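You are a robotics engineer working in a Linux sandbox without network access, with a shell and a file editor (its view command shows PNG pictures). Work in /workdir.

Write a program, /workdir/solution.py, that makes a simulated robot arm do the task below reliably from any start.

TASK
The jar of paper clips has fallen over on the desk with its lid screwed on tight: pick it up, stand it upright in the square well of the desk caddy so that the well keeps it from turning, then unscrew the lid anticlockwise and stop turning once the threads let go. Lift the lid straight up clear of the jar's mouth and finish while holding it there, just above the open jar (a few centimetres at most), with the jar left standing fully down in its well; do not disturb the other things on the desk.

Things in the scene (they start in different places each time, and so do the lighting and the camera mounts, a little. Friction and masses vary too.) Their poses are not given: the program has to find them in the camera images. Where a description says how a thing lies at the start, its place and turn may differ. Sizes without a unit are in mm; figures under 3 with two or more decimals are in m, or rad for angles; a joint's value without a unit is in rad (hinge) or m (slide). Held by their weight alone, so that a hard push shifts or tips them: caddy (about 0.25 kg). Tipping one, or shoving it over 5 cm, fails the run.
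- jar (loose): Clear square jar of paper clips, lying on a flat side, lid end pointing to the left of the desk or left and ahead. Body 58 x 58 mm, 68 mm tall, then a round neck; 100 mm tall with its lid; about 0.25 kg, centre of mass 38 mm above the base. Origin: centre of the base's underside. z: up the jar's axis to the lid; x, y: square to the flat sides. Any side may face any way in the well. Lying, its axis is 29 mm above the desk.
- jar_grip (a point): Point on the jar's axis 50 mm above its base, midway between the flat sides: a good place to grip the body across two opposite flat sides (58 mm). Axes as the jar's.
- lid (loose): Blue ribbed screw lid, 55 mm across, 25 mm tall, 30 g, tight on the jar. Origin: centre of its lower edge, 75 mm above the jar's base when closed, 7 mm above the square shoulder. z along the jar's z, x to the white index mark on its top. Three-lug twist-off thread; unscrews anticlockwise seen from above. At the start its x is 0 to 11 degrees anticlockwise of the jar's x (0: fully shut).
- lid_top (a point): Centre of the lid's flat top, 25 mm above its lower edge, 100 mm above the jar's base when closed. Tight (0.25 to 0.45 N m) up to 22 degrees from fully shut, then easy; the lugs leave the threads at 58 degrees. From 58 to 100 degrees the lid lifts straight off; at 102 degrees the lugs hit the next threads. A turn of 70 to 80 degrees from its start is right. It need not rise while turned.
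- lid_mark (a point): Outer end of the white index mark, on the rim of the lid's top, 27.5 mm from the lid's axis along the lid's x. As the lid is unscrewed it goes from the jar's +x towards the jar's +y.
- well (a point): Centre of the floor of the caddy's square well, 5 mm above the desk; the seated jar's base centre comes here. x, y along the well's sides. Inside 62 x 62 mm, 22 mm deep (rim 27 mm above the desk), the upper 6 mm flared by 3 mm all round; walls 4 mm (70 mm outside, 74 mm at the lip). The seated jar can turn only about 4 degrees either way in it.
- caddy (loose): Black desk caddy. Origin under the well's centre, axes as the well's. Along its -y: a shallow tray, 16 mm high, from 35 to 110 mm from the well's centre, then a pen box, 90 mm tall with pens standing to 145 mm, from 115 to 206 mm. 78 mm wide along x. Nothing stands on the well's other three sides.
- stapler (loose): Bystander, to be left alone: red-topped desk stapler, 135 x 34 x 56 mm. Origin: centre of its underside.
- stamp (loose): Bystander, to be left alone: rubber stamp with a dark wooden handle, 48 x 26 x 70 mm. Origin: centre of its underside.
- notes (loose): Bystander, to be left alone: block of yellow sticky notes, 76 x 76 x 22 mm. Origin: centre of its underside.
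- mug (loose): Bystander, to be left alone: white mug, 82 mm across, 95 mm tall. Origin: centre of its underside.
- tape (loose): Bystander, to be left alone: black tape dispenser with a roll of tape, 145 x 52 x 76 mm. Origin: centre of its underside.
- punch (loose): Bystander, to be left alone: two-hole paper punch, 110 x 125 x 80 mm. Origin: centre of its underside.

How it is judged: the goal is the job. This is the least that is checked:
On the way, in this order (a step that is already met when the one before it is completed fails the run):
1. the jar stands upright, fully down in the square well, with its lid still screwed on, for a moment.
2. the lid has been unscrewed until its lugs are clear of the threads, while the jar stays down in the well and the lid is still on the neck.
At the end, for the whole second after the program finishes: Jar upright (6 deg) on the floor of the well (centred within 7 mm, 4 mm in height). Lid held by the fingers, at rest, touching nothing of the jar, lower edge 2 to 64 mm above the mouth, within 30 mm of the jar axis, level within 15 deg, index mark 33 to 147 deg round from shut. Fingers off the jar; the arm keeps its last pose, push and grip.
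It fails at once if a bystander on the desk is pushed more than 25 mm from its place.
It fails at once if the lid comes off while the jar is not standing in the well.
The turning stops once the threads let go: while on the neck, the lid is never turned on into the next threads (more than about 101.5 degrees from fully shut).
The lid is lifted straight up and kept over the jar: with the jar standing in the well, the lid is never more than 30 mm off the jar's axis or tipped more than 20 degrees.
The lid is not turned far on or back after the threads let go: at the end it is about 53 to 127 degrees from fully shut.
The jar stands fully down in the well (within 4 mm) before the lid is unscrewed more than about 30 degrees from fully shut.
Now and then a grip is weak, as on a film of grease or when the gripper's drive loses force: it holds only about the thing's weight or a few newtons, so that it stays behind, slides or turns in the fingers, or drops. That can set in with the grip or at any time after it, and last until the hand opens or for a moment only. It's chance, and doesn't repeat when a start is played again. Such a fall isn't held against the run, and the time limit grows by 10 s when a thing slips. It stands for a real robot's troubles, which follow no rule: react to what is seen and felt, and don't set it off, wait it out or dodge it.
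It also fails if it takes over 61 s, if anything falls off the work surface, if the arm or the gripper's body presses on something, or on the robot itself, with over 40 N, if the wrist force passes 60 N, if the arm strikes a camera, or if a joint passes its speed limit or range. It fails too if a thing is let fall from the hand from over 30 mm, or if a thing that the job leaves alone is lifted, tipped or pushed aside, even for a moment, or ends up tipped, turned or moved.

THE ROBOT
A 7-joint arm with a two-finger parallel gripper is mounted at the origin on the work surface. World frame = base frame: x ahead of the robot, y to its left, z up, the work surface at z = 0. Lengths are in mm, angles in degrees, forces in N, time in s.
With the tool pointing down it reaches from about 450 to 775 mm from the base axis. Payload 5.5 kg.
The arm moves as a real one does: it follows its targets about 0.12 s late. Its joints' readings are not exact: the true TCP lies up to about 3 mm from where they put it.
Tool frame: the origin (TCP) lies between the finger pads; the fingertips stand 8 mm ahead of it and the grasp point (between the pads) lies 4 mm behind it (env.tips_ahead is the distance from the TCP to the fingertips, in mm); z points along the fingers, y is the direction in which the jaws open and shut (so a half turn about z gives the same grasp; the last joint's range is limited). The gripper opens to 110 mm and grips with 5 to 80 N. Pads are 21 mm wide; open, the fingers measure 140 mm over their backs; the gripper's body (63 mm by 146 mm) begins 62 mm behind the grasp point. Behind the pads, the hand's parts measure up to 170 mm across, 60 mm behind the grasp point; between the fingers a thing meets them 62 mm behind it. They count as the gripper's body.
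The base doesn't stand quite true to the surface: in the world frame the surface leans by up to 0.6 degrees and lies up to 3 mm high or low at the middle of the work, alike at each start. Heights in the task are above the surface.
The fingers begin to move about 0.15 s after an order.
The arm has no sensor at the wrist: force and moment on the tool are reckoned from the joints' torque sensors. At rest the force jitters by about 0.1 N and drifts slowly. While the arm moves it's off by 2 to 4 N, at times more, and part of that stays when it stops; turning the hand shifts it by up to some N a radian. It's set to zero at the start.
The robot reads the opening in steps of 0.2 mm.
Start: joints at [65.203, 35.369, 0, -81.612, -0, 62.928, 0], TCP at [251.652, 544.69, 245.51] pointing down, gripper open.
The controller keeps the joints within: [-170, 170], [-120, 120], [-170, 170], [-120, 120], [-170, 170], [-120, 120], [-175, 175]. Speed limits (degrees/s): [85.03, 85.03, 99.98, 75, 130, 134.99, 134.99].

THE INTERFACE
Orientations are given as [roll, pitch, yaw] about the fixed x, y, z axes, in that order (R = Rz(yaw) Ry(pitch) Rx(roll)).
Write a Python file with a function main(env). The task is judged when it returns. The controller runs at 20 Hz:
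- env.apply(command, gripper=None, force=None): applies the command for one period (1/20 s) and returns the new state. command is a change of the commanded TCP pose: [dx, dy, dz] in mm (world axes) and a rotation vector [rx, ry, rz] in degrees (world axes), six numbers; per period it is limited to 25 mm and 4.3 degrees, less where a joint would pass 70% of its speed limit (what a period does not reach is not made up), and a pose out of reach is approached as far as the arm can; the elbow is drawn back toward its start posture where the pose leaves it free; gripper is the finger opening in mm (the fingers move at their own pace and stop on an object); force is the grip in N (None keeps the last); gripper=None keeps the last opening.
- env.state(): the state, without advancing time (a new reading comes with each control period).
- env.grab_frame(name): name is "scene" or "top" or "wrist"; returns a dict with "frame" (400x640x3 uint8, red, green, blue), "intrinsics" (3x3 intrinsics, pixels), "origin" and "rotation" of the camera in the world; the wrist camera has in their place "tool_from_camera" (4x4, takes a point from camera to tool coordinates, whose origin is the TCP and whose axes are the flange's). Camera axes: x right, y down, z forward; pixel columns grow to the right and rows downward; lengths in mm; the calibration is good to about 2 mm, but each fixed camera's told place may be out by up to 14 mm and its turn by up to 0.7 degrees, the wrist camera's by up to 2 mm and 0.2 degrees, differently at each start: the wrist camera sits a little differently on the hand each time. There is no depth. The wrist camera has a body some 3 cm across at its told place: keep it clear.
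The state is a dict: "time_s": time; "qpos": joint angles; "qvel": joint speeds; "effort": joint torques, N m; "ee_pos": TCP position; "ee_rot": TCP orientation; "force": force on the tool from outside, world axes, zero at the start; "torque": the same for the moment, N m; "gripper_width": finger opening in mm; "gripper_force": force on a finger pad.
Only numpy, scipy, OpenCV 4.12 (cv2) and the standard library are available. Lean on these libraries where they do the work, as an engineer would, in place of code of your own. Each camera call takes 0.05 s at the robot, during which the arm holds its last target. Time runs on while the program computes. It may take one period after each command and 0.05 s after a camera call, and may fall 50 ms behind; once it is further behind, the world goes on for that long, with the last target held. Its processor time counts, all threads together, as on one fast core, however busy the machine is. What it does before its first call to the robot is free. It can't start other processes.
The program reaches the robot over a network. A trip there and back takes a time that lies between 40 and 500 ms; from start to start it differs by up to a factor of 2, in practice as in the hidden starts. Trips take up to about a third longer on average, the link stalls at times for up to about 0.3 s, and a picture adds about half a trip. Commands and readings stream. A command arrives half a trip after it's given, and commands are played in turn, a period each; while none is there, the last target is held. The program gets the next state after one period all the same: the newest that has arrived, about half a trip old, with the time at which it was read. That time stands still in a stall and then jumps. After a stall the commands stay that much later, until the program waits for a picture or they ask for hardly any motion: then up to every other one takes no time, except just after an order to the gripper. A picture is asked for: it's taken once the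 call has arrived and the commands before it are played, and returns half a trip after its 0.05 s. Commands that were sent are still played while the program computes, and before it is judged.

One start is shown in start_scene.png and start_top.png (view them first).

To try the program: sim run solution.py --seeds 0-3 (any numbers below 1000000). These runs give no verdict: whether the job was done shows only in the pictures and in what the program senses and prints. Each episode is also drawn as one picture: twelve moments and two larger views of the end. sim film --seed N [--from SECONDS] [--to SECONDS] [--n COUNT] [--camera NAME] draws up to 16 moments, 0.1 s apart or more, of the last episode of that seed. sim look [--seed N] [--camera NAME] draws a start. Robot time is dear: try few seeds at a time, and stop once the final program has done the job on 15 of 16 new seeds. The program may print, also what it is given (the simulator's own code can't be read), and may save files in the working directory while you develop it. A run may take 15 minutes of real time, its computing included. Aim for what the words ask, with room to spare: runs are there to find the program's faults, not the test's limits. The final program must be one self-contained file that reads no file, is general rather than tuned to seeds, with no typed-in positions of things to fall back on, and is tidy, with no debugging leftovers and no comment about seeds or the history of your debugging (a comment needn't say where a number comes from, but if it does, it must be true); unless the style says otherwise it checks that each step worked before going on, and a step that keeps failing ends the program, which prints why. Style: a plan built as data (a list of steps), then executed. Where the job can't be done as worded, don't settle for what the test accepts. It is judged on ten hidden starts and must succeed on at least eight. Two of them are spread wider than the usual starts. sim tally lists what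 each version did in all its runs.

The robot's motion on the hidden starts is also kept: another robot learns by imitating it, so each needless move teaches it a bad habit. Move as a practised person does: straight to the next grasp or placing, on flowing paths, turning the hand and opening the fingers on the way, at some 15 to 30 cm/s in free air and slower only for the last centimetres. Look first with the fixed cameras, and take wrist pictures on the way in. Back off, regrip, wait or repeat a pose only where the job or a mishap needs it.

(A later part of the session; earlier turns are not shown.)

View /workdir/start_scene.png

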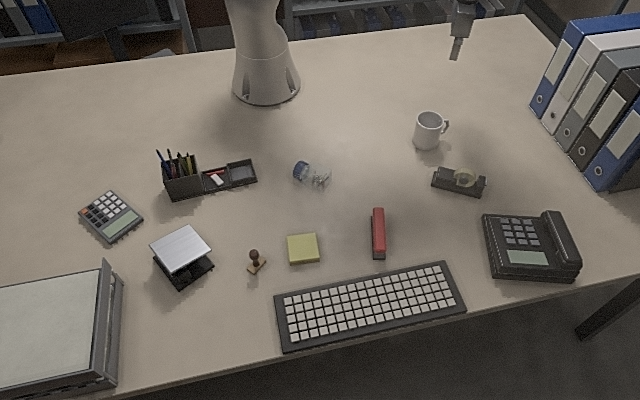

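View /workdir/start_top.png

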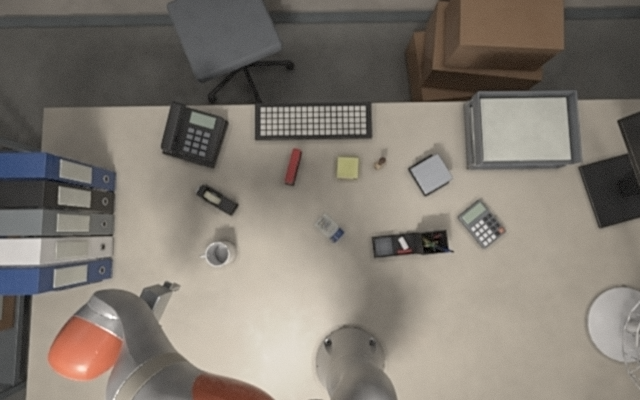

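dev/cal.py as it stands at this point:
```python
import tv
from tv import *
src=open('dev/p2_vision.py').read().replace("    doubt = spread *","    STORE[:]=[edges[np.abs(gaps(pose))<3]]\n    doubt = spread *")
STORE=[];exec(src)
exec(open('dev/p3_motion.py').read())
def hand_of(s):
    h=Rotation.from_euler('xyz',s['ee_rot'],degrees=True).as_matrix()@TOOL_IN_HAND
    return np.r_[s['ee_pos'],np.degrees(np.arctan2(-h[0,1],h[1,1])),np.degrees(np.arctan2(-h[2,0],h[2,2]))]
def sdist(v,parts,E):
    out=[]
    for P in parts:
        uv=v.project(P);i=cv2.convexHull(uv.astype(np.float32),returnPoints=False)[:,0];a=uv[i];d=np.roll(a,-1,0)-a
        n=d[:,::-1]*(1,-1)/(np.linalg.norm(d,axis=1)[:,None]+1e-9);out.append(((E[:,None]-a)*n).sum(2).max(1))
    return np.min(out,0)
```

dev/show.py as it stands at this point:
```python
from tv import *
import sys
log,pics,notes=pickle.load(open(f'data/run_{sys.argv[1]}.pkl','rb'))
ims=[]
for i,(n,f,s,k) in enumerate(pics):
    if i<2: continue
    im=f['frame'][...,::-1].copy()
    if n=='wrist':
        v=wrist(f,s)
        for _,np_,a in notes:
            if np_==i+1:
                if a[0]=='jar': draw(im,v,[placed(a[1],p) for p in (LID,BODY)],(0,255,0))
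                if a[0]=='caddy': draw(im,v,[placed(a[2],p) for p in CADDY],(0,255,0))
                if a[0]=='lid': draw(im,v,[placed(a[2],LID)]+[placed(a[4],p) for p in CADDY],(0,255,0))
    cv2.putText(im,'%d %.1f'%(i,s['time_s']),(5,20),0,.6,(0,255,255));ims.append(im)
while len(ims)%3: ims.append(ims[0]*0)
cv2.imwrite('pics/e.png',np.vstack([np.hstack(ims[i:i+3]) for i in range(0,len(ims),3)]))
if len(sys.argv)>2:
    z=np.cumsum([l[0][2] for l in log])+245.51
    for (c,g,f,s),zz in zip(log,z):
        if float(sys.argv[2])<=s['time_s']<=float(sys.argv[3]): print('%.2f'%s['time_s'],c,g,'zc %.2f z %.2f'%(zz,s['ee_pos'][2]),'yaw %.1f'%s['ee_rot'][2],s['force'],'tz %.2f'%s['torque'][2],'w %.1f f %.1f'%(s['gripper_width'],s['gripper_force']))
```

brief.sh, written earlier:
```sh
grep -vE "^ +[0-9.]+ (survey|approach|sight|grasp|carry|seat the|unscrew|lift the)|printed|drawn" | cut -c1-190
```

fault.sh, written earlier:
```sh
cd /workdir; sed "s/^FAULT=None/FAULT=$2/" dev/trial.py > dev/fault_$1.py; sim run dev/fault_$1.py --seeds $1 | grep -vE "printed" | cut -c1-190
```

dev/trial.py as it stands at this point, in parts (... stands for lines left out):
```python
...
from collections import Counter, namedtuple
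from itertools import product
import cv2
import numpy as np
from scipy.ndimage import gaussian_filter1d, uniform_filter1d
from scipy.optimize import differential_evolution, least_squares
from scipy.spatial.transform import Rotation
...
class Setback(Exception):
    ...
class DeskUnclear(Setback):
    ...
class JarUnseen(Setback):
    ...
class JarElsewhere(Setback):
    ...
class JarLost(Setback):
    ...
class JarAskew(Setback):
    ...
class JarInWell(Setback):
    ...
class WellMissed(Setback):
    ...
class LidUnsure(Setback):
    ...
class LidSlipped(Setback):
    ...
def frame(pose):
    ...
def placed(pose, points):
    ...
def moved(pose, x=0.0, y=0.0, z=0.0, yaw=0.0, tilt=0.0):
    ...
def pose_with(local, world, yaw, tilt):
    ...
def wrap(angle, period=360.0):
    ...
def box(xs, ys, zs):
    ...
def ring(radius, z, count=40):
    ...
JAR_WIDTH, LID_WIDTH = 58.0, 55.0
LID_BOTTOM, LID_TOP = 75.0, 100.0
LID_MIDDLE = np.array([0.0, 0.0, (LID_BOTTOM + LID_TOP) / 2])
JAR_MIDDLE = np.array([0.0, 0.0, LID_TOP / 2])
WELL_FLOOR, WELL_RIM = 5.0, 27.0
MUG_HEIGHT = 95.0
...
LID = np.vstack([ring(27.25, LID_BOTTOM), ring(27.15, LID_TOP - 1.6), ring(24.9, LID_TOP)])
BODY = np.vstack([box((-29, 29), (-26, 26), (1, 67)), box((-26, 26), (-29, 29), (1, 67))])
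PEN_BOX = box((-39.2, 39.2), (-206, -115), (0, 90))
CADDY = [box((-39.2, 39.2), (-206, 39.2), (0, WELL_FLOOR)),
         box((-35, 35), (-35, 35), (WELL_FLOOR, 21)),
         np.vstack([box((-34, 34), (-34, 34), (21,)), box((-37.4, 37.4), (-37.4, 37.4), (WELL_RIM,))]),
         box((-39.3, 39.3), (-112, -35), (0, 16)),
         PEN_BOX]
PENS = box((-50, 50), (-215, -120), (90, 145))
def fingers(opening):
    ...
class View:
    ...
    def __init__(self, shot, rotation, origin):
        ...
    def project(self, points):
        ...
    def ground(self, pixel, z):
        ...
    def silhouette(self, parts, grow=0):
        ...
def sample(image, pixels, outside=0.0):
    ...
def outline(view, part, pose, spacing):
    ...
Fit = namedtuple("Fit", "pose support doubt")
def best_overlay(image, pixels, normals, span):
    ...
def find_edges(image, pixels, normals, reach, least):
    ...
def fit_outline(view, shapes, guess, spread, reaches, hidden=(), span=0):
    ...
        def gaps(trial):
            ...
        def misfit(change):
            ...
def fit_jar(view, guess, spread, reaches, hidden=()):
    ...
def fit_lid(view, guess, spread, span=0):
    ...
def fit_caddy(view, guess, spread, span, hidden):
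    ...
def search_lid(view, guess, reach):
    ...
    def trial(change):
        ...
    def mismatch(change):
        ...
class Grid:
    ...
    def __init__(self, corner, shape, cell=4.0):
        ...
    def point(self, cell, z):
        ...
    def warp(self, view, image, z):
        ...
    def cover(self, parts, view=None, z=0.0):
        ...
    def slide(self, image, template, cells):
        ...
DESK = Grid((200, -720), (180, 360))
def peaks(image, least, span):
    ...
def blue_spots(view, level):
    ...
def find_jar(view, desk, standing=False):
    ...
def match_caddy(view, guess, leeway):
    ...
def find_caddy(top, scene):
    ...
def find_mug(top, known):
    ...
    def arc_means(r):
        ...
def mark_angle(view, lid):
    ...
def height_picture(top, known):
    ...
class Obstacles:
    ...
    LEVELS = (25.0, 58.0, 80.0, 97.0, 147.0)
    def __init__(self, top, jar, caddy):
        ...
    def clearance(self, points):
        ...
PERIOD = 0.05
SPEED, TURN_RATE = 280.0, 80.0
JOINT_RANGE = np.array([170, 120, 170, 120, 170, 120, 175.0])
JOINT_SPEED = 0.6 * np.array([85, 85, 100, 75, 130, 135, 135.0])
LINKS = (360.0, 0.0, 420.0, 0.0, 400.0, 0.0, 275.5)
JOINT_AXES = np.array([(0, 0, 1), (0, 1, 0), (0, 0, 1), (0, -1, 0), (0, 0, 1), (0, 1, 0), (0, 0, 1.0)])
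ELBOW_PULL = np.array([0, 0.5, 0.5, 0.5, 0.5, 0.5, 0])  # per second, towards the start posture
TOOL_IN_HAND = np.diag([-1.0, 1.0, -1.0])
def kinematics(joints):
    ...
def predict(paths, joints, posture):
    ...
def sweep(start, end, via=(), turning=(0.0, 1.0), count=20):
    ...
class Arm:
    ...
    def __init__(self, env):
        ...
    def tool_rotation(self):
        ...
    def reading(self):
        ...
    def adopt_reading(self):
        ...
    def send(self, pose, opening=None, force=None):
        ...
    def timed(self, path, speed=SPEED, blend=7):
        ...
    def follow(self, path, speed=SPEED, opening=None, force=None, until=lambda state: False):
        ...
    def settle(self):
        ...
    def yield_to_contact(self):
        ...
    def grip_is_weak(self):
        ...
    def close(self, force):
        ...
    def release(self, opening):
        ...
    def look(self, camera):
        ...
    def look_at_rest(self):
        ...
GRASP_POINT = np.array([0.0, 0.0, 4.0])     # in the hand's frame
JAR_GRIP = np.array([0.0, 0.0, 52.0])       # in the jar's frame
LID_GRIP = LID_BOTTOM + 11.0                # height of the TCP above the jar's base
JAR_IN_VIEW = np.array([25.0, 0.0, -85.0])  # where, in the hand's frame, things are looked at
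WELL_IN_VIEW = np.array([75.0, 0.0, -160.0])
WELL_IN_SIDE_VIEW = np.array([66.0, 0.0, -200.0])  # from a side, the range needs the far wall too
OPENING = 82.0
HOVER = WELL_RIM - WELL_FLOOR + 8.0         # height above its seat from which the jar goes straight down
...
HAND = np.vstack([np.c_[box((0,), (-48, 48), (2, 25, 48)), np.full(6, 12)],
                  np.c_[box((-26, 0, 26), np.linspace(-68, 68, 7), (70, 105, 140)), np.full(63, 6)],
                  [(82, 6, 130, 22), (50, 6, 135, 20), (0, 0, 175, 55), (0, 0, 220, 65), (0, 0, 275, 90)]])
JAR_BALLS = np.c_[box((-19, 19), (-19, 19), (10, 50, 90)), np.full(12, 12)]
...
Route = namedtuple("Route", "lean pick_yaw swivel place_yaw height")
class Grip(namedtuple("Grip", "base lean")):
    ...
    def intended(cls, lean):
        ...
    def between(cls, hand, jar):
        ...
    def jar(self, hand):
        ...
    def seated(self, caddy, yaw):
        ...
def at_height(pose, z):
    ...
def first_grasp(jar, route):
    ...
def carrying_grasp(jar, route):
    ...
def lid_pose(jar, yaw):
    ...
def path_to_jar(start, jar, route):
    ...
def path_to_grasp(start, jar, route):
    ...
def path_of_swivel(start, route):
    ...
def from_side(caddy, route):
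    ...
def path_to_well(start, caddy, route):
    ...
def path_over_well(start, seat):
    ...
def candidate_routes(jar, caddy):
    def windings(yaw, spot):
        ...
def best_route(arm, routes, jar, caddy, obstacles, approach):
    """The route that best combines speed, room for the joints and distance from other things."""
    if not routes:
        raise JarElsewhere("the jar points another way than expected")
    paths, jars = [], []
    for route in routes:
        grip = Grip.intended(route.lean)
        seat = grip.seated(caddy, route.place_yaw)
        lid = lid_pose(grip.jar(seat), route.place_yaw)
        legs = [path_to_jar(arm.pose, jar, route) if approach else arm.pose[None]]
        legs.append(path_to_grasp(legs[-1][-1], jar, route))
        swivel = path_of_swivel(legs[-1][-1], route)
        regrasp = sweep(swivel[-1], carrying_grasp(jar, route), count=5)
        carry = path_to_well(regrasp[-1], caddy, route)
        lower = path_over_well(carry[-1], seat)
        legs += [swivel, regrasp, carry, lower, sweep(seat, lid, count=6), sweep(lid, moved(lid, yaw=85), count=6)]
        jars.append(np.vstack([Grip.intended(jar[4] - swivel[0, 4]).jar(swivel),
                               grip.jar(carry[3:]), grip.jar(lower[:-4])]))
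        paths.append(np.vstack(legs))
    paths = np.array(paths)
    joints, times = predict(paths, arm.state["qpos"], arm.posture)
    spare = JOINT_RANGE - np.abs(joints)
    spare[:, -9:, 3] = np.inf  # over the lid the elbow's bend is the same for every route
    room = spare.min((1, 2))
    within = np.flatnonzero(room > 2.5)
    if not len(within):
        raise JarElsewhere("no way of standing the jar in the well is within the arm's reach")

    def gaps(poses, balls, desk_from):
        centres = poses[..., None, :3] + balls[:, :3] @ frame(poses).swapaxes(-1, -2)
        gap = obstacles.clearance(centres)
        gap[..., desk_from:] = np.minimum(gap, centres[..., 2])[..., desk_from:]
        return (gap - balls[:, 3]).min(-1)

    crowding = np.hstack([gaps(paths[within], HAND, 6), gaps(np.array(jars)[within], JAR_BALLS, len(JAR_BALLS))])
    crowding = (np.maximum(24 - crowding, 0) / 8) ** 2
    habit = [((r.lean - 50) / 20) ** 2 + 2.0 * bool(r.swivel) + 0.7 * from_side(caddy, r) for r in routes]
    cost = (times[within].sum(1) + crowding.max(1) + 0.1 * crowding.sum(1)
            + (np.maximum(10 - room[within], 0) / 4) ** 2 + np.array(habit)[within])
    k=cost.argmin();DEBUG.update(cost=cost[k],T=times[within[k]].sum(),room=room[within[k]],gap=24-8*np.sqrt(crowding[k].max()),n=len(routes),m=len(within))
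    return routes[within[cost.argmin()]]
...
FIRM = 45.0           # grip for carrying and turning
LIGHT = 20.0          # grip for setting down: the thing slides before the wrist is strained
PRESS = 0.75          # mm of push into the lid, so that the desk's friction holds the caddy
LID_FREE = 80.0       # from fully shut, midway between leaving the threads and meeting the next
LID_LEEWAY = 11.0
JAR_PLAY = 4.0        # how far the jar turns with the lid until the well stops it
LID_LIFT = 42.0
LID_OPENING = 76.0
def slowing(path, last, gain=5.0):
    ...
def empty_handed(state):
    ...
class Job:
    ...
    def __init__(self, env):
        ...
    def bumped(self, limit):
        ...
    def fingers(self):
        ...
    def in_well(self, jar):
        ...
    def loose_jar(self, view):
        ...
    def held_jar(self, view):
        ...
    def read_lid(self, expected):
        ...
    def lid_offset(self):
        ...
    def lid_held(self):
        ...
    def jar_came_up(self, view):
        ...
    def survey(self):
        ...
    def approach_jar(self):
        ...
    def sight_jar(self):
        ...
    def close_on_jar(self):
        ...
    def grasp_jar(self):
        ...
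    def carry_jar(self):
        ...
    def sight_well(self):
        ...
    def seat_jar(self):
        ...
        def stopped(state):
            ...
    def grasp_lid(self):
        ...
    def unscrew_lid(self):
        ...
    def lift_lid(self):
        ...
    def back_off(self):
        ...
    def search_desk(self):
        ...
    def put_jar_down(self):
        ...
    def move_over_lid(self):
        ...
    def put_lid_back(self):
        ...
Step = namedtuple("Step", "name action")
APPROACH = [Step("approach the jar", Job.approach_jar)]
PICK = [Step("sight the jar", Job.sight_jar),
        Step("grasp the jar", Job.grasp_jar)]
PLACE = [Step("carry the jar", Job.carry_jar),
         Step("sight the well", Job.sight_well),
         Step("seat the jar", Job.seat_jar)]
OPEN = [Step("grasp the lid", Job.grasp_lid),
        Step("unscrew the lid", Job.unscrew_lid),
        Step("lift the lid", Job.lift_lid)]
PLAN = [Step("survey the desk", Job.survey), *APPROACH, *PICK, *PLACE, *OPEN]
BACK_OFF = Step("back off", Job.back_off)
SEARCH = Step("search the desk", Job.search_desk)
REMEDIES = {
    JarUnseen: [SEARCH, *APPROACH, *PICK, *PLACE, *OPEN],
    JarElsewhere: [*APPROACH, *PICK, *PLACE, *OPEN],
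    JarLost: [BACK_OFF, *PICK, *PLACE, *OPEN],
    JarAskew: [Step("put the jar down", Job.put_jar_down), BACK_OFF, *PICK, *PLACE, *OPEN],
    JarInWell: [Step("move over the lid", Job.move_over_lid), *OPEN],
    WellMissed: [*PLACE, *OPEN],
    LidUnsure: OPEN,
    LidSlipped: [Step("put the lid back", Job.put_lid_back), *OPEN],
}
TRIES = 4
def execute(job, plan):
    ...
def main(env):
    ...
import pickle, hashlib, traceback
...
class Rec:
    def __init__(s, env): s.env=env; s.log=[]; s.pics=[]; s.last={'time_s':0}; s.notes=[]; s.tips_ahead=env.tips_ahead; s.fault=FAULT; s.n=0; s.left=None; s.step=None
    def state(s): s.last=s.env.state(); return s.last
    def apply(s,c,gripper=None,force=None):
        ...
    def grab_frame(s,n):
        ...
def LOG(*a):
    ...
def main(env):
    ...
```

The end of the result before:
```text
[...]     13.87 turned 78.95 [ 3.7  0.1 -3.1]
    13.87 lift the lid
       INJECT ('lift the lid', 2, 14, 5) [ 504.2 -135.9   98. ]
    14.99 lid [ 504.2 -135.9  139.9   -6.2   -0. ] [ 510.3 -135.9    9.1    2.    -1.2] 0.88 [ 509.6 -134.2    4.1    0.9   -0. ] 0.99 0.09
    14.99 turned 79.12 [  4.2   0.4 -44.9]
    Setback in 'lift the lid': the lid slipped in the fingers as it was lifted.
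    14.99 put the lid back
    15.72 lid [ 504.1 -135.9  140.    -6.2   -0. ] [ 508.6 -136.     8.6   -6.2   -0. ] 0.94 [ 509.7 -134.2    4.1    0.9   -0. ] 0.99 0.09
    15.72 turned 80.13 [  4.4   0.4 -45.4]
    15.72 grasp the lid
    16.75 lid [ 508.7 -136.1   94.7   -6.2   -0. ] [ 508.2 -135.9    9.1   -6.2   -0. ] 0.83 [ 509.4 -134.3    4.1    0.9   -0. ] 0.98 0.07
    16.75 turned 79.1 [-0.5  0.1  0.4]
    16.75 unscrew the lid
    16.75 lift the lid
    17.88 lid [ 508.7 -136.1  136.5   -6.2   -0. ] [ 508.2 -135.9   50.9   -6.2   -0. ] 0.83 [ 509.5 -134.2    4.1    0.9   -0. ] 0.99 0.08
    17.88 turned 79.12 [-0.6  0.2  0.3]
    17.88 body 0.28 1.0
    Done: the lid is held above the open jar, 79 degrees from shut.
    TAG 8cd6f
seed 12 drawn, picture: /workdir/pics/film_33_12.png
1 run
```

```bash
cd /workdir; cat > dev/off.py <<'E'
from cal import *
import sys,types,glob
sys.modules['program']=types.ModuleType('program');sys.modules['program'].Grip=namedtuple('Grip','base lean')
for fn in sorted(glob.glob('data/run_*.pkl'),key=__import__('os').path.getmtime):
    log,pics,notes=pickle.load(open(fn,'rb'))
    if '4ed0' in fn: continue
    try:
        k,se=[(k,a) for k,n,a in notes if a[0]=='seat'][-1];r=[a for _,n,a in notes if a[0]=='route'][-1][1];cad=[a for _,n,a in notes if a[0]=='caddy'][-1][2]
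        L=[a for _,n,a in notes if a[0]=='lid'];T=[a for _,n,a in notes if a[0]=='turned'][0];jar=[a for _,n,a in notes if a[0]=='jar'][0][1]
    except IndexError: continue
    F=frame(np.r_[0,0,0,r[3],0]);L2=[l for l in L if abs(wrap(l[1][3]-r[3]))>45][0];H=[a for _,n,a in notes if a[0]=='held'][-1]
    print(fn[9:-4],'lean',r[0],'side %4.0f'%wrap(r[3]-cad[3]),'seat dz %4.1f'%se[2][2],'cadz-desk %4.1f'%(cad[2]-jar[2]+29),'lid off',T[2],'jar-well',((L2[2]-L2[4])[:3]@F),'well moved',(L2[4]-cad)[:2]@F[:2,:2],'dtilt',H[5][4].round(1) if len(H)>5 else '',se[4] if len(se)>4 else '')
E
python3 dev/off.py
```

```text
1d63 lean 50.0 side -179 seat dz  0.9 cadz-desk -1.2 lid off [-2.1 -0.6  1.3] jar-well [ 1.3 -3.2 12.1] well moved [-3.  3.] dtilt 1.5 
548a lean 50.0 side  180 seat dz  1.9 cadz-desk  0.8 lid off [-3.   0.1 -0.7] jar-well [-2.5 -0.3 14.4] well moved [-0.5  0.4] dtilt 1.3 
403c lean 55.0 side  -90 seat dz -2.9 cadz-desk  3.0 lid off [-2.6 -0.2  2.1] jar-well [-2.7 -1.4  4.3] well moved [0.4 0.5] dtilt 1.6 
815d lean 70.0 side  -89 seat dz -1.9 cadz-desk -0.1 lid off [-1.9  1.4  1.9] jar-well [-1.3  0.6  4.4] well moved [-1.6 -1.1] dtilt -1.5 
2a81 lean 50.0 side  -89 seat dz -0.8 cadz-desk  2.1 lid off [-1.6 -0.5  0.4] jar-well [ 0.4 -2.3  4.3] well moved [-1.4  1.7] dtilt -0.9 
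56b2 lean 60.0 side  -91 seat dz -1.2 cadz-desk  2.2 lid off [-0.2  0.4  1.7] jar-well [ 0.1 -0.7  5. ] well moved [-0.5  0.4] dtilt -0.0 
5354 lean 75.0 side  -91 seat dz -0.6 cadz-desk  1.1 lid off [-2.6 -0.6  2.3] jar-well [-1.9 -0.3  7.2] well moved [ 0.4 -0.3] dtilt -0.3 
2b19 lean 75.0 side  -89 seat dz -1.3 cadz-desk  2.3 lid off [-1.9  0.9  1.3] jar-well [-2.  -0.   5.2] well moved [-0.6  0.3] dtilt 0.5 
741d lean 75.0 side  -90 seat dz -1.3 cadz-desk  4.3 lid off [-2.8 -0.8  0.6] jar-well [-2.  -3.1  3.4] well moved [0.1 1.5] dtilt -0.1 
7336f lean 50.0 side  -90 seat dz -1.3 cadz-desk  4.1 lid off [-2.2  1.5  1.4] jar-well [-1.6  1.3  4.7] well moved [-1.5 -1.8] dtilt -1.8 
6440f lean 55.0 side  -88 seat dz -1.1 cadz-desk  2.6 lid off [-0.5 -0.4  2.2] jar-well [-1.8  0.   6.5] well moved [2. 0.] dtilt  
8cd6f lean 70.0 side  -89 seat dz  2.9 cadz-desk  1.5 lid off [ 4.5  0.2 -2.3] jar-well [ 1.9 -1.5  4.9] well moved [2.7 0.9] dtilt 0.2 [0. 0. 0.]
```

```bash
cd /workdir; python3 dev/show.py 8cd6f 7.3 11.2 | cut -c1-150
```

View /workdir/pics/e.png

```text
7.57 [ 0.1 -1.1  0.2 -0.2 -0.  -0. ] None zc 100.11 z 99.83 yaw 91.9 [ 0.1  0.9 -1.5] tz -0.18 w 57.8 f 44.9
7.62 [ 0.1 -2.3  0.5 -0.4 -0.  -0. ] None zc 100.57 z 99.82 yaw 91.9 [ 0.1  1.3 -1.4] tz -0.19 w 58.1 f 19.9
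7.67 [ 0.2 -3.4  0.7 -0.5 -0.  -0. ] None zc 101.27 z 99.92 yaw 91.9 [ 0.   1.6 -2.1] tz -0.19 w 58.1 f 19.9
7.72 [ 0.3 -4.7  0.9 -0.7 -0.  -0. ] None zc 102.20 z 100.17 yaw 91.9 [-0.5  1.7 -2.1] tz -0.12 w 58.1 f 19.9
7.78 [ 0.4 -6.   1.2 -1.  -0.  -0. ] None zc 103.36 z 100.62 yaw 91.9 [ 0.9  2.8 -2.5] tz -0.55 w 58.1 f 19.9
7.83 [ 0.5 -7.4  1.4 -1.2 -0.  -0. ] None zc 104.74 z 101.29 yaw 91.9 [ 0.9  2.6 -2.2] tz -0.46 w 58.1 f 19.9
7.86 [ 0.5 -8.8  1.6 -1.5 -0.  -0. ] None zc 106.33 z 101.85 yaw 91.9 [ 0.8  1.7 -2. ] tz -0.30 w 58.1 f 19.9
7.92 [ 0.6 -9.1  1.6 -1.6 -0.  -0. ] None zc 107.89 z 103.27 yaw 91.9 [ 0.8  2.1 -2.2] tz -0.36 w 58.1 f 19.9
7.97 [ 0.6 -9.5  1.5 -1.7 -0.1 -0. ] None zc 109.38 z 104.58 yaw 91.8 [ 1.1  2.3 -1.8] tz -0.49 w 58.1 f 19.9
8.03 [ 0.6 -9.9  1.4 -1.9 -0.1 -0. ] None zc 110.76 z 106.01 yaw 91.8 [ 0.5  1.8 -1.7] tz -0.37 w 57.8 f 18.5
8.06 [  0.6 -10.2   1.2  -2.   -0.1  -0. ] None zc 111.98 z 106.91 yaw 91.8 [-0.2  0.8 -2.1] tz -0.17 w 57.8 f 20.0
8.12 [  0.6 -10.5   1.   -2.2  -0.1  -0. ] None zc 112.99 z 108.85 yaw 91.7 [ 1.6  2.  -2.4] tz -0.62 w 57.8 f 20.0
8.17 [  0.7 -10.7   0.7  -2.5  -0.1  -0. ] None zc 113.67 z 109.96 yaw 91.7 [ 2.1  2.2 -1.9] tz -0.75 w 57.8 f 20.0
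8.22 [  0.7 -10.6   0.3  -2.7  -0.1  -0.1] None zc 113.93 z 111.32 yaw 91.6 [ 0.1  2.6 -2.6] tz -0.46 w 57.8 f 20.0
8.28 [  0.6 -10.2  -0.2  -2.8  -0.1  -0.1] None zc 113.69 z 112.24 yaw 91.6 [ 1.5  0.8 -1.8] tz -0.38 w 57.8 f 20.0
8.32 [ 0.6 -9.6 -0.8 -3.  -0.1 -0.1] None zc 112.91 z 112.85 yaw 91.5 [ 0.2  0.4 -2.3] tz -0.14 w 57.8 f 20.0
8.37 [ 0.5 -8.8 -1.4 -3.  -0.1 -0.1] None zc 111.48 z 113.04 yaw 91.5 [ 1.1  0.4 -2.2] tz -0.40 w 57.8 f 20.0
8.43 [ 0.5 -7.8 -2.2 -2.7 -0.1 -0.1] None zc 109.26 z 112.79 yaw 91.4 [ 0.7  0.8 -1.3] tz -0.39 w 57.8 f 20.0
8.47 [ 0.4 -6.5 -2.9 -2.3 -0.  -0. ] None zc 106.38 z 112.16 yaw 91.4 [ 2.4  1.8 -2.7] tz -0.91 w 57.8 f 20.0
8.52 [ 0.3 -5.  -3.3 -1.8 -0.  -0. ] None zc 103.08 z 110.85 yaw 91.4 [ 2.1  1.5 -2.8] tz -0.83 w 57.8 f 20.0
8.57 [ 0.2 -3.7 -3.6 -1.4 -0.  -0. ] None zc 99.49 z 108.49 yaw 91.3 [-0.1  0.4 -2.7] tz -0.27 w 57.8 f 20.0
8.62 [ 0.2 -2.6 -3.7 -0.9 -0.  -0. ] None zc 95.83 z 106.33 yaw 91.3 [-0.2  0.7 -1.7] tz -0.19 w 57.8 f 20.0
8.68 [ 0.1 -1.7 -3.6 -0.5 -0.  -0. ] None zc 92.26 z 102.77 yaw 91.3 [-0.  -0.1 -3.4] tz -0.12 w 57.8 f 20.0
8.72 [ 0.1 -0.9 -3.3 -0.1 -0.  -0. ] None zc 88.93 z 99.40 yaw 91.3 [ 1.   1.1 -2.6] tz -0.53 w 57.8 f 20.0
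8.78 [ 0.  -0.4 -2.9  0.   0.   0. ] None zc 86.02 z 95.91 yaw 91.3 [ 0.2  0.2 -3.1] tz -0.21 w 57.8 f 20.0
8.82 [ 0.  -0.1 -2.5  0.   0.   0. ] None zc 83.48 z 93.04 yaw 91.3 [ 0.7  0.7 -2.9] tz -0.33 w 57.8 f 20.0
8.87 [ 0.  -0.  -2.3  0.   0.   0. ] None zc 81.18 z 89.81 yaw 91.3 [-1.2  0.7 -2.8] tz 0.03 w 57.8 f 20.0
8.91 [ 0.   0.  -2.1  0.   0.   0. ] None zc 79.08 z 87.38 yaw 91.3 [ 0.5  1.2 -2.8] tz -0.39 w 57.8 f 20.0
8.97 [ 0.  0. -2.  0.  0.  0.] None zc 77.08 z 83.84 yaw 91.2 [ 1.   1.1 -1.7] tz -0.48 w 57.8 f 20.0
9.03 [ 0.  0. -2.  0.  0.  0.] None zc 75.08 z 81.51 yaw 91.2 [1.  2.5 0.5] tz -0.47 w 57.8 f 20.0
9.07 [ 0.  0. -2.  0.  0.  0.] None zc 73.08 z 79.35 yaw 91.2 [1.1 2.1 0.1] tz -0.46 w 57.8 f 20.0
9.12 [ 0.  0. -2.  0.  0.  0.] None zc 71.12 z 77.63 yaw 91.2 [1.3 1.7 0.2] tz -0.46 w 57.8 f 20.0
9.17 [ 0.   0.  -1.9  0.   0.   0. ] None zc 69.27 z 75.99 yaw 91.2 [ 3.3  0.3 -0.6] tz -0.27 w 57.8 f 20.0
9.22 [ 0.   0.  -1.7  0.   0.   0. ] None zc 67.56 z 73.66 yaw 91.2 [ 1.4 -0.4 -1.1] tz -0.26 w 57.8 f 20.0
9.26 [ 0.   0.  -1.5  0.   0.   0. ] None zc 66.03 z 71.96 yaw 91.2 [ 1.6 -0.8 -1.2] tz -0.24 w 57.8 f 20.0
9.32 [ 0.   0.  -1.3  0.   0.   0. ] None zc 64.71 z 69.47 yaw 91.2 [ 1.1  0.3 -0.9] tz -0.28 w 57.8 f 20.0
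9.38 [ 0.   0.  -1.1  0.   0.   0. ] None zc 63.59 z 67.77 yaw 91.2 [ 0.9  0.1 -1.7] tz -0.29 w 57.8 f 20.0
9.42 [ 0.   0.  -0.9  0.   0.   0. ] None zc 62.66 z 66.48 yaw 91.2 [ 0.9 -0.1 -2.4] tz -0.23 w 57.8 f 20.0
9.47 [ 0.   0.  -0.8  0.   0.   0. ] None zc 61.89 z 65.11 yaw 91.2 [ 0.8 -1.1 -2. ] tz 0.01 w 57.8 f 20.0
9.53 [ 0.   0.  -0.7  0.   0.   0. ] None zc 61.22 z 63.74 yaw 91.2 [ 1.4 -0.9 -2.1] tz -0.16 w 57.8 f 20.0
9.57 [ 0.   0.  -0.6  0.   0.   0. ] None zc 60.61 z 62.93 yaw 91.2 [ 0.8 -0.2 -1.9] tz -0.18 w 57.8 f 20.0
9.61 [ 0.   0.  -0.6  0.   0.   0. ] None zc 60.01 z 62.57 yaw 91.2 [ 1.3  0.1 12.1] tz -0.16 w 57.8 f 20.0
9.67 [ 0.  -0.2  2.6 -0.1 -0.   0. ] None zc 62.62 z 62.25 yaw 91.1 [ 2.  -3.5 18.1] tz -0.01 w 57.8 f 20.0
9.72 [0. 0. 0. 0. 0. 0.] 76.0 zc 62.62 z 61.97 yaw 91.1 [ 2.7 -5.4 20.3] tz 0.24 w 57.8 f 20.0
9.77 [0. 0. 0. 0. 0. 0.] None zc 62.62 z 62.14 yaw 91.1 [ 0.8 -3.   9.8] tz 0.00 w 57.8 f 20.0
9.82 [0. 0. 0. 0. 0. 0.] None zc 62.62 z 62.28 yaw 91.2 [ 0.7 -0.5 -0.2] tz -0.17 w 57.8 f 20.0
9.88 [0. 0. 0. 0. 0. 0.] None zc 62.62 z 62.32 yaw 91.2 [ 0.7 -0.2 -1.9] tz -0.12 w 57.8 f 20.0
9.93 [0. 0. 0. 0. 0. 0.] None zc 62.62 z 62.49 yaw 91.2 [ 0.8 -0.3  0.4] tz -0.16 w 66.5 f 0.0
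9.97 [0.  0.1 0.2 0.5 0.  0. ] None zc 62.86 z 62.57 yaw 91.2 [0.6 0.2 0.4] tz -0.15 w 72.1 f 0.0
10.01 [ 0.   0.2  0.5  0.9  0.  -0. ] None zc 63.33 z 62.60 yaw 91.2 [0.7 0.3 0.2] tz -0.17 w 74.3 f 0.0
10.07 [0.  0.3 0.7 1.4 0.  0. ] None zc 64.05 z 62.61 yaw 91.3 [ 0.7  0.6 -0.8] tz -0.23 w 75.5 f 0.0
10.12 [0.  0.3 1.  1.9 0.  0. ] None zc 65.01 z 62.77 yaw 91.3 [ 1.4  0.5 -1.9] tz -0.38 w 75.7 f 0.0
10.18 [ 0.   0.4  1.2  2.4  0.  -0. ] None zc 66.23 z 63.12 yaw 91.3 [ 1.2  0.9 -2.3] tz -0.35 w 76.0 f 0.0
10.22 [ 0.   0.5  1.5  2.9  0.1 -0. ] None zc 67.70 z 63.67 yaw 91.3 [ 1.6  2.1 -2.3] tz -0.63 w 76.0 f 0.0
10.28 [0.  0.5 1.7 3.4 0.1 0. ] None zc 69.44 z 64.65 yaw 91.3 [ 1.4  1.3 -3.8] tz -0.48 w 76.0 f 0.0
10.32 [ 0.   0.5  1.8  3.5  0.1 -0. ] None zc 71.20 z 65.73 yaw 91.4 [ 2.5  1.  -2.5] tz -0.57 w 76.0 f 0.0
10.37 [ 0.   0.5  1.7  3.5  0.1 -0. ] None zc 72.95 z 66.79 yaw 91.4 [ 0.5  1.2 -1.2] tz -0.24 w 76.0 f 0.0
10.41 [0.  0.5 1.7 3.4 0.1 0. ] None zc 74.67 z 68.02 yaw 91.4 [ 0.7  1.3 -0.9] tz -0.31 w 76.0 f 0.0
10.47 [ 0.   0.4  1.7  3.3  0.1 -0. ] None zc 76.34 z 70.16 yaw 91.3 [ 1.3  0.5 -1.4] tz -0.30 w 76.0 f 0.0
10.53 [0.  0.4 1.6 3.2 0.1 0. ] None zc 77.95 z 71.80 yaw 91.3 [0.6 0.5 0.1] tz -0.18 w 76.0 f 0.0
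10.57 [0.  0.3 1.5 3.  0.1 0. ] None zc 79.48 z 73.44 yaw 91.3 [ 1.7  1.1 -0.7] tz -0.43 w 76.0 f 0.0
10.62 [ 0.   0.3  1.4  2.8  0.1 -0. ] None zc 80.92 z 74.79 yaw 91.2 [ 0.6  1.6 -0.8] tz -0.39 w 76.0 f 0.0
10.68 [ 0.   0.2  1.3  2.7  0.1 -0. ] None zc 82.26 z 76.66 yaw 91.2 [0.7 1.5 0.7] tz -0.38 w 76.0 f 0.0
10.72 [ 0.   0.2  1.3  2.5  0.1 -0. ] None zc 83.54 z 78.23 yaw 91.2 [ 0.8  0.1 -0.8] tz -0.23 w 76.0 f 0.0
10.78 [0.  0.2 1.2 2.4 0.  0. ] None zc 84.76 z 79.73 yaw 91.2 [-0.   0.4 -0.2] tz -0.05 w 76.0 f 0.0
10.82 [0.  0.2 1.2 2.3 0.  0. ] None zc 85.93 z 81.16 yaw 91.2 [0.8 0.3 0.4] tz -0.21 w 76.0 f 0.0
10.88 [ 0.   0.1  1.1  2.3  0.  -0. ] None zc 87.08 z 82.54 yaw 91.2 [ 0.7 -0.5  0.1] tz -0.05 w 76.0 f 0.0
10.93 [ 0.   0.1  1.1  2.2  0.  -0. ] None zc 88.19 z 83.82 yaw 91.2 [ 0.7 -0.2 -0.6] tz -0.07 w 76.0 f 0.0
10.97 [ 0.   0.1  1.1  2.2  0.  -0. ] None zc 89.29 z 84.85 yaw 91.2 [ 0.3  0.9 -1.1] tz -0.24 w 76.0 f 0.0
11.02 [0.  0.1 1.1 2.2 0.  0. ] None zc 90.38 z 86.05 yaw 91.2 [-0.   1.8 -0.6] tz -0.37 w 76.0 f 0.0
11.07 [0.  0.1 1.1 2.1 0.  0. ] None zc 91.47 z 87.22 yaw 91.1 [ 1.8  1.9 -0.9] tz -0.59 w 76.0 f 0.0
11.12 [0.  0.1 1.1 2.2 0.  0. ] None zc 92.56 z 88.35 yaw 91.1 [ 0.5  2.  -0.8] tz -0.40 w 76.0 f 0.0
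11.17 [ 0.   0.1  1.1  2.2  0.  -0. ] None zc 93.66 z 89.48 yaw 91.1 [ 0.4 -0.5 -1.1] tz 0.01 w 76.0 f 0.0
```

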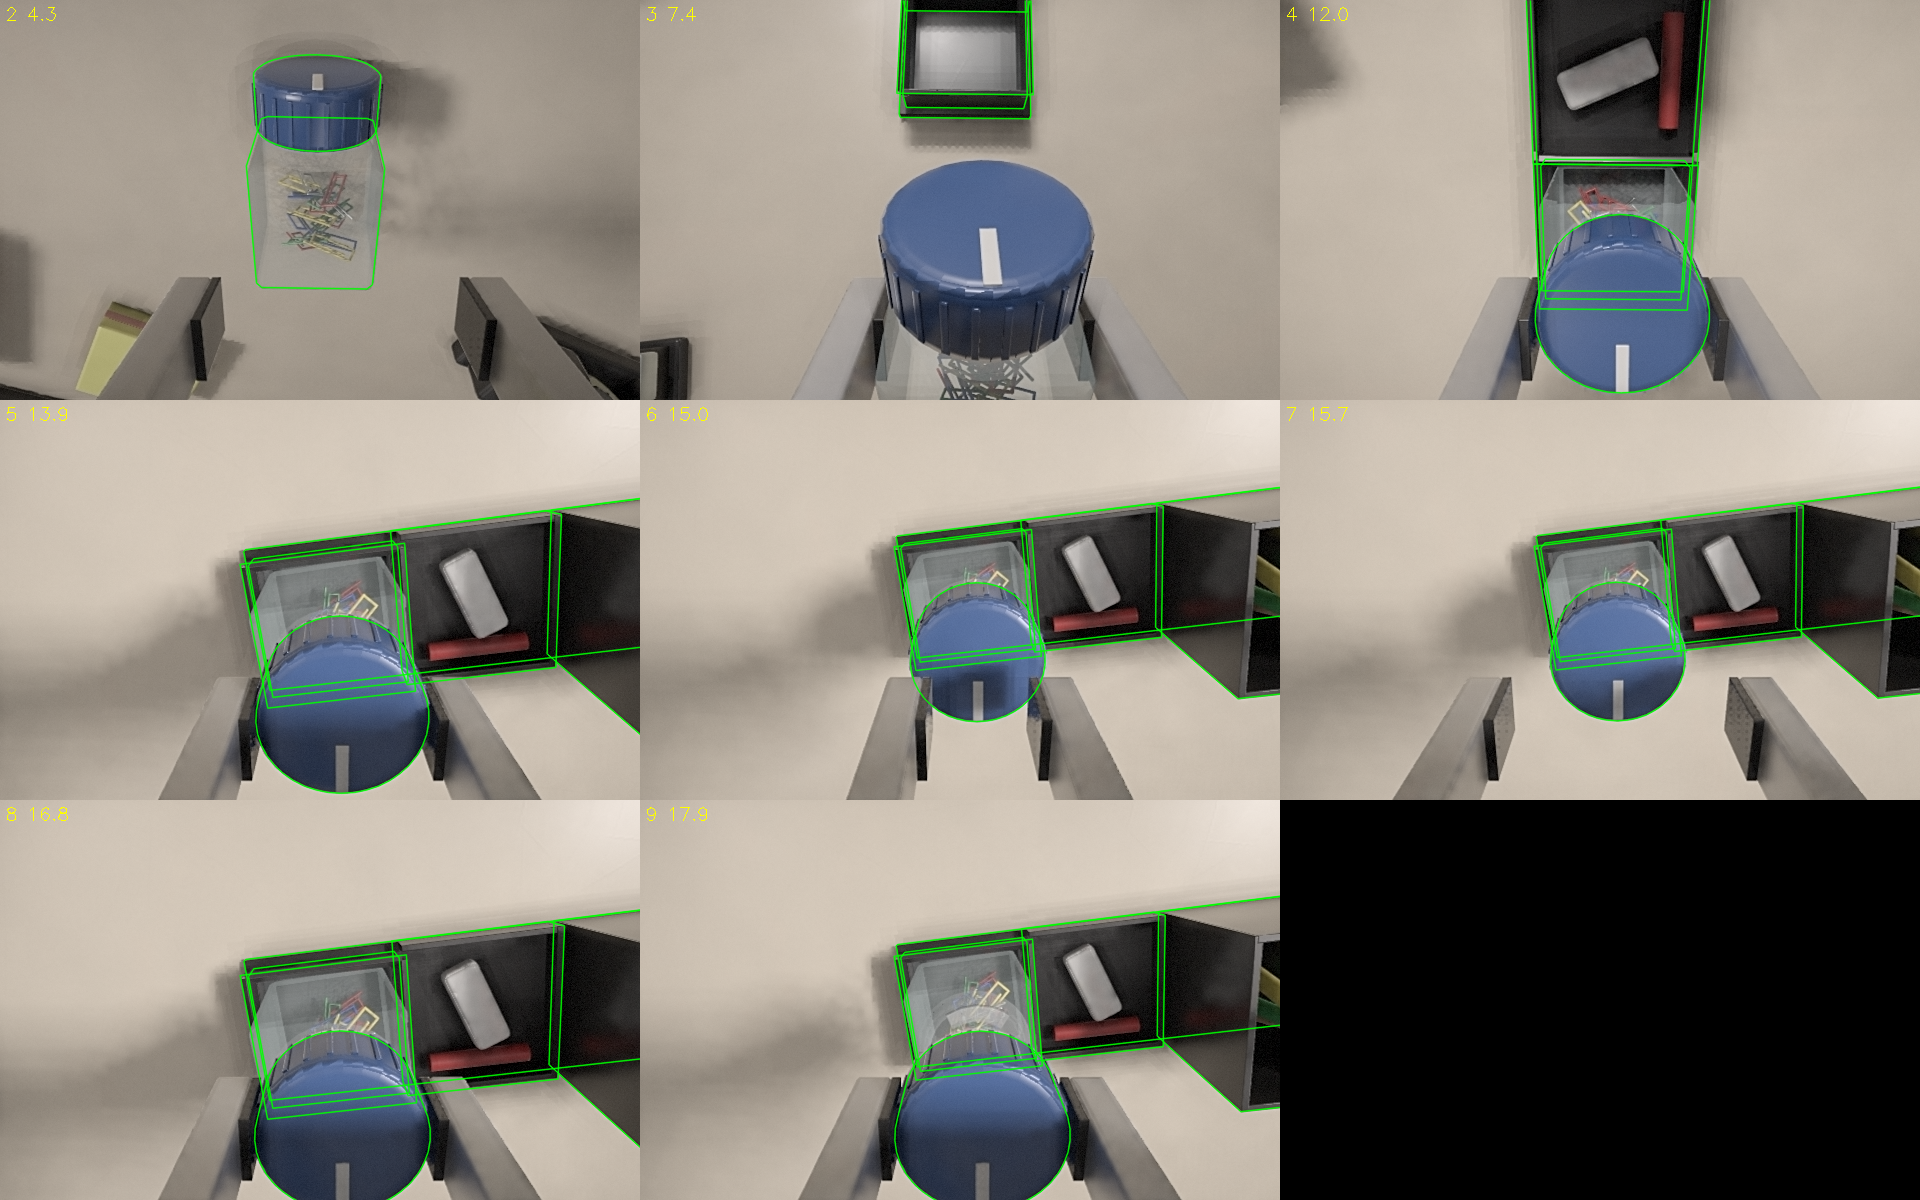

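```bash
cd /workdir; cat > dev/wid.py <<'E'
from cal import *
import sys,types,glob,itertools
sys.modules['program']=types.ModuleType('program');sys.modules['program'].Grip=namedtuple('Grip','base lean')
for fn in (['data/run_%s.pkl'%t for t in sys.argv[1:]] or sorted(glob.glob('data/run_*.pkl'),key=__import__('os').path.getmtime)):
    log,pics,notes=pickle.load(open(fn,'rb'))
    print(fn[9:-4],' '.join('%.2f/%d x%d'%(k[0],k[1],len(list(g))) for k,g in itertools.groupby((round(l[3]['gripper_width'],2),5*round(l[3]['gripper_force']/5)) if l[3]['gripper_width']<59.5 else (0,0) for l in log)))
E
python3 dev/wid.py
```

```text
4ed0 0.00/0 x82 59.05/5 x1 58.08/25 x46 57.84/25 x43 0.00/0 x30 56.14/0 x1 54.69/50 x65
1d63 0.00/0 x65 57.84/45 x71 57.84/20 x46 0.00/0 x33 56.14/0 x1 54.93/45 x60
548a 0.00/0 x73 57.84/45 x90 57.84/20 x44 0.00/0 x32 56.14/0 x1 55.18/45 x2 54.93/0 x4 0.00/0 x13 54.69/45 x56
403c 0.00/0 x72 57.84/45 x40 58.08/20 x47 57.84/20 x7 0.00/0 x37 54.93/45 x58
815d 0.00/0 x58 59.05/0 x1 57.84/45 x81 57.84/20 x53 0.00/0 x37 56.14/0 x1 54.69/45 x56
2a81 0.00/0 x68 59.05/0 x1 57.84/45 x38 58.08/20 x46 57.84/20 x5 0.00/0 x32 56.14/0 x1 54.69/45 x2 54.93/20 x3 55.42/0 x1 0.00/0 x13 59.05/0 x1 54.69/45 x56
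56b2 0.00/0 x63 57.84/45 x51 57.84/20 x51 0.00/0 x32 55.18/45 x58
5354 0.00/0 x59 57.84/45 x84 58.08/20 x48 57.84/20 x5 0.00/0 x37 54.69/45 x58
2b19 0.00/0 x68 57.84/45 x60 57.84/20 x57 0.00/0 x43 54.93/45 x56
741d 0.00/0 x71 57.84/45 x38 57.84/20 x55 58.56/0 x1 0.00/0 x35 59.05/0 x1 54.93/45 x22 0.00/0 x15 59.05/0 x1 54.93/45 x58
7336f 0.00/0 x80 57.84/45 x12 0.00/0 x13 59.05/0 x1 40.90/0 x1 21.78/0 x1 7.74/0 x1 2.18/0 x1 1.21/0 x1 0.48/0 x6 7.26/0 x1 12.10/0 x1 42.59/0 x1 0.00/0 x66 57.84/45 x45 58.08/20 x31 57.84/20 x38 58.08/10 x42 0.00/0 x53 57.84/45 x41 57.84/20 x53 0.00/0 x33 54.93/45 x56
6440f 0.00/0 x70 57.84/45 x33 58.32/0 x1 0.00/0 x10 52.27/0 x1 31.46/0 x1 15.49/0 x1 5.32/0 x1 1.94/0 x1 0.73/0 x1 0.48/0 x4 0.97/0 x1 9.68/0 x1 29.52/0 x1 45.98/0 x1 0.00/0 x68 57.84/45 x4 58.08/10 x2 58.08/5 x2 57.84/45 x47 57.84/20 x52 0.00/0 x38 54.69/45 x57
8cd6f 0.00/0 x88 59.05/0 x1 57.84/45 x37 58.08/20 x8 57.84/20 x38 0.00/0 x38 54.69/45 x41 57.60/0 x1 59.05/0 x1 0.00/0 x12 50.58/0 x1 0.48/0 x3 0.97/0 x1 12.10/0 x1 26.38/0 x1 49.37/0 x1 0.00/0 x18 54.69/45 x22
```

```bash
cd /workdir; sed 's/+ 2.0 \* bool(r.swivel)/- 30.0 * bool(r.swivel)/' dev/trial.py > dev/swivel.py; sim run dev/swivel.py --seeds 12 | grep -v printed | cut -c1-190
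```

```bash
cd /workdir; sh dev/fault.sh 13 "('lift the lid',9,12,4)" | sh dev/brief.sh; sh dev/fault.sh 14 "('carry the jar',22,2,1.0)" | sh dev/brief.sh
```

```text
seed 12: ran (16.42 s, 0.68 s of it while the program computed)
  peaks (forces smoothed over 0.04 s; joint_speed as a share of its limit): {'wrist_N': 14.37, 'joint_speed': 0.6}
     0.00 survey the desk
     0.21 survey [559.6 281.3  29.  204.9  90. ] [ 504.8 -113.6   -0.     1.9    0. ]
     0.21 approach the jar
     0.21 route [  65.  -155.1    0.   -88.1  130. ] {'cost': 8.8, 'T': 7.9, 'room': 8.3, 'gap': 20.2, 'n': 108.0, 'm': 16.0}
     3.73 sight the jar
     4.18 jar [559.1 269.2  31.4 203.8  90. ] 0.89 0.11
     4.18 route [  70.  -156.2    0.   -88.1  130. ] {'cost': 5.9, 'T': 4.9, 'room': 10.8, 'gap': 22.7, 'n': 54.0, 'm': 10.0}
     4.18 grasp the jar
     5.47 carry the jar
     7.03 sight the well
     7.27 held [497.6  59.2  63.4 -88.1  38.5] 1.0 0.04 [ 0.1  1.2  1.1  0.  -0. ] [0.2 1.4 1.8 0.  1.4] 1.0
     7.27 caddy [ 503.5 -124.1    2.4    1.9    0. ] [ 508.6 -131.7    4.1    1.2   -0. ] 0.97 0.17
     7.27 seat the jar
     9.73 seat True [ 0.1 -0.2 -0.1  0.  -0. ] [-0.8 -1.1 13.1] [0. 0. 0.]
     9.73 grasp the lid
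    12.06 lid [ 508.7 -132.1   95.1  -88.8   -0. ] [ 508.9 -135.2    9.7  -88.8   -0. ] 0.88 [ 509.6 -131.7    4.1    0.6   -0. ] 0.98 3.01
    12.06 turned -2.55 [3.1 0.1 0.6]
    12.06 unscrew the lid
    13.92 lid [ 505.7 -134.8   95.1   -6.3   -0. ] [ 508.2 -134.9    9.2   -6.3   -0. ] 0.91 [ 509.2 -132.3    4.1    1.1   -0. ] 0.98 0.07
    13.92 turned 78.91 [2.5 0.1 0.1]
    13.92 lift the lid
    15.03 lid [ 505.7 -134.9  137.    -6.2   -0. ] [ 508.  -135.    50.8   -6.2   -0. ] 0.92 [ 509.4 -132.3    4.1    0.9   -0. ] 1.0 0.08
    15.03 turned 79.07 [ 2.3  0.1 -0.2]
    15.03 body 0.37 0.96
    Done: the lid is held above the open jar, 79 degrees from shut.
    TAG 8cd6
seed 12 drawn, picture: /workdir/pics/film_34_12.png
1 run
```

```text
seed 13: ran (17.15 s, 0.63 s of it while the program computed)
  peaks (forces smoothed over 0.04 s; joint_speed as a share of its limit): {'wrist_N': 17.9, 'joint_speed': 0.6}
     0.23 route [  70.  -120.9    0.   -88.3  130. ] {'cost': 8.3, 'T': 7.0, 'room': 10.8, 'gap': 20.3, 'n': 108.0, 'm': 10.0}
     3.64 jar [505.  279.8  30.4 241.2  90. ] 0.81 0.13
     3.64 route [  70.  -118.8    0.   -88.3  130. ] {'cost': 6.0, 'T': 4.8, 'room': 8.8, 'gap': 21.7, 'n': 54.0, 'm': 8.0}
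     6.96 held [553.9  53.   63.2 -88.3  38.5] 0.99 0.04 [-2.1  1.6  2.  -0.  -0. ] [-0. -0. -0. -0. -0.] 0.98
     6.96 caddy [ 561.4 -130.6    1.4    1.7   -0. ] [ 559.3 -126.2    3.6    0.8   -0. ] 0.84 0.17
     9.47 seat True [ 0.  -0.1 -1.1  0.  -0. ] [8.9 7.2 9.5] [0. 0. 0.]
    11.97 lid [ 559.4 -126.3   93.6  -89.2   -0. ] [ 558.4 -127.5    9.4  -89.2   -0. ] 0.81 [ 559.8 -126.2    3.6    0.6   -0. ] 0.97 3.01
    Setback in 'grasp the lid': the lid's mark is not to be seen.
    13.18 lid [ 558.4 -127.5   95.5  -89.2   -0. ] [ 557.4 -127.6    9.1  -89.2   -0. ] 0.79 [ 559.8 -126.2    3.6    0.6   -0. ] 0.98 3.01
    Setback in 'grasp the lid': the lid's mark is not to be seen.
    14.68 lid [ 557.5 -127.6   95.2  -89.2   -0. ] [ 556.5 -127.7    9.2  -89.2   -0. ] 0.76 [ 558.8 -126.2    3.6    1.    -0. ] 0.98 3.01
    Setback in 'grasp the lid': the lid's mark is not to be seen.
    15.82 lid [ 556.6 -127.7   95.3  -89.2   -0. ] [ 555.5 -127.7    9.1  -89.2   -0. ] 0.79 [ 557.9 -126.2    3.6    1.3   -0. ] 0.98 3.01
    Stopped: could not grasp the lid: the lid's mark is not to be seen.
    TAG 1568f
1 run
seed 14: ran (20.62 s, 0.97 s of it while the program computed)
  peaks (forces smoothed over 0.04 s; joint_speed as a share of its limit): {'wrist_N': 26.2, 'joint_speed': 0.61}
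     0.23 route [  55.    31.4    0.  -102.9  130. ] {'cost': 7.3, 'T': 7.1, 'room': 11.0, 'gap': 20.8, 'n': 54.0, 'm': 22.0}
     2.57 jar [472.9 249.6  29.9  34.8  90. ] 0.9 0.13
     2.57 route [  55.    34.8    0.  -102.9  130. ] {'cost': 5.8, 'T': 5.6, 'room': 11.0, 'gap': 21.7, 'n': 54.0, 'm': 22.0}
       INJECT ('carry the jar', 22, 2, 1.0) [508.4 203.2  99.5]
    Setback in 'carry the jar': the jar slipped out of the fingers.
     5.48 back off
     6.77 jar [ 454.4 -231.6    5.9  -12.9    0. ] 0.0 inf
     6.77 jar [526.4 168.5  27.1 297.8  90. ] 0.67 0.19
    Setback in 'sight the jar': the jar is not under the hand.
     6.77 route [  50.   -62.2    0.  -102.9  130. ] {'cost': 5.0, 'T': 4.9, 'room': 14.1, 'gap': 21.6, 'n': 54.0, 'm': 30.0}
     8.09 jar [ 454.4 -231.6    5.9  -12.9    0. ] 0.0 inf
     8.09 jar [525.5 167.6  29.8 297.3  90. ] 0.88 0.12
     8.09 route [  50.   -62.7    0.  -102.9  130. ] {'cost': 4.5, 'T': 4.4, 'room': 14.1, 'gap': 21.6, 'n': 54.0, 'm': 30.0}
    11.34 held [ 488.4  -77.5   79.  -102.9   27.5] 0.99 0.03 [-0.9  1.8  1.5 -0.  -0. ] [-0.2 -0.8 -0.5 -0.  -0.6] 0.99
    11.34 caddy [ 454.4 -231.6    0.9  -12.9    0. ] [ 457.3 -226.2    3.8  -14.9   -0. ] 0.97 0.1
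    13.70 seat True [ 0.1 -0.  -1.6  0.  -0. ] [ 2.4  5.5 17.6] [0. 0. 0.]
    15.83 lid [ 457.4 -226.3   93.3 -104.9   -0. ] [ 456.8 -227.     9.6 -104.9   -0. ] 0.79 [ 458.1 -226.4    3.8  -15.4    0. ] 0.66 2.9
    15.83 turned 5.44 [ 0.8 -0.5  2.3]
    18.08 lid [ 456.5 -226.7   93.3  -30.4   -0. ] [ 456.4 -227.2    9.   -30.4   -0. ] 0.91 [ 456.8 -227.2    3.8  -15.     0. ] 0.98 0.08
    18.08 turned 78.96 [ 0.2 -0.5  1.8]
    19.22 lid [ 456.6 -226.7  135.2  -30.4   -0. ] [ 456.3 -227.1   50.8  -30.4   -0. ] 0.95 [ 452.4 -226.4    3.8  -13.5    0. ] 0.79 0.12
    19.22 turned 77.46 [ 0.  -0.5  1.7]
    19.22 body 0.4 0.88
    Done: the lid is held above the open jar, 77 degrees from shut.
    TAG dc38f
1 run
```

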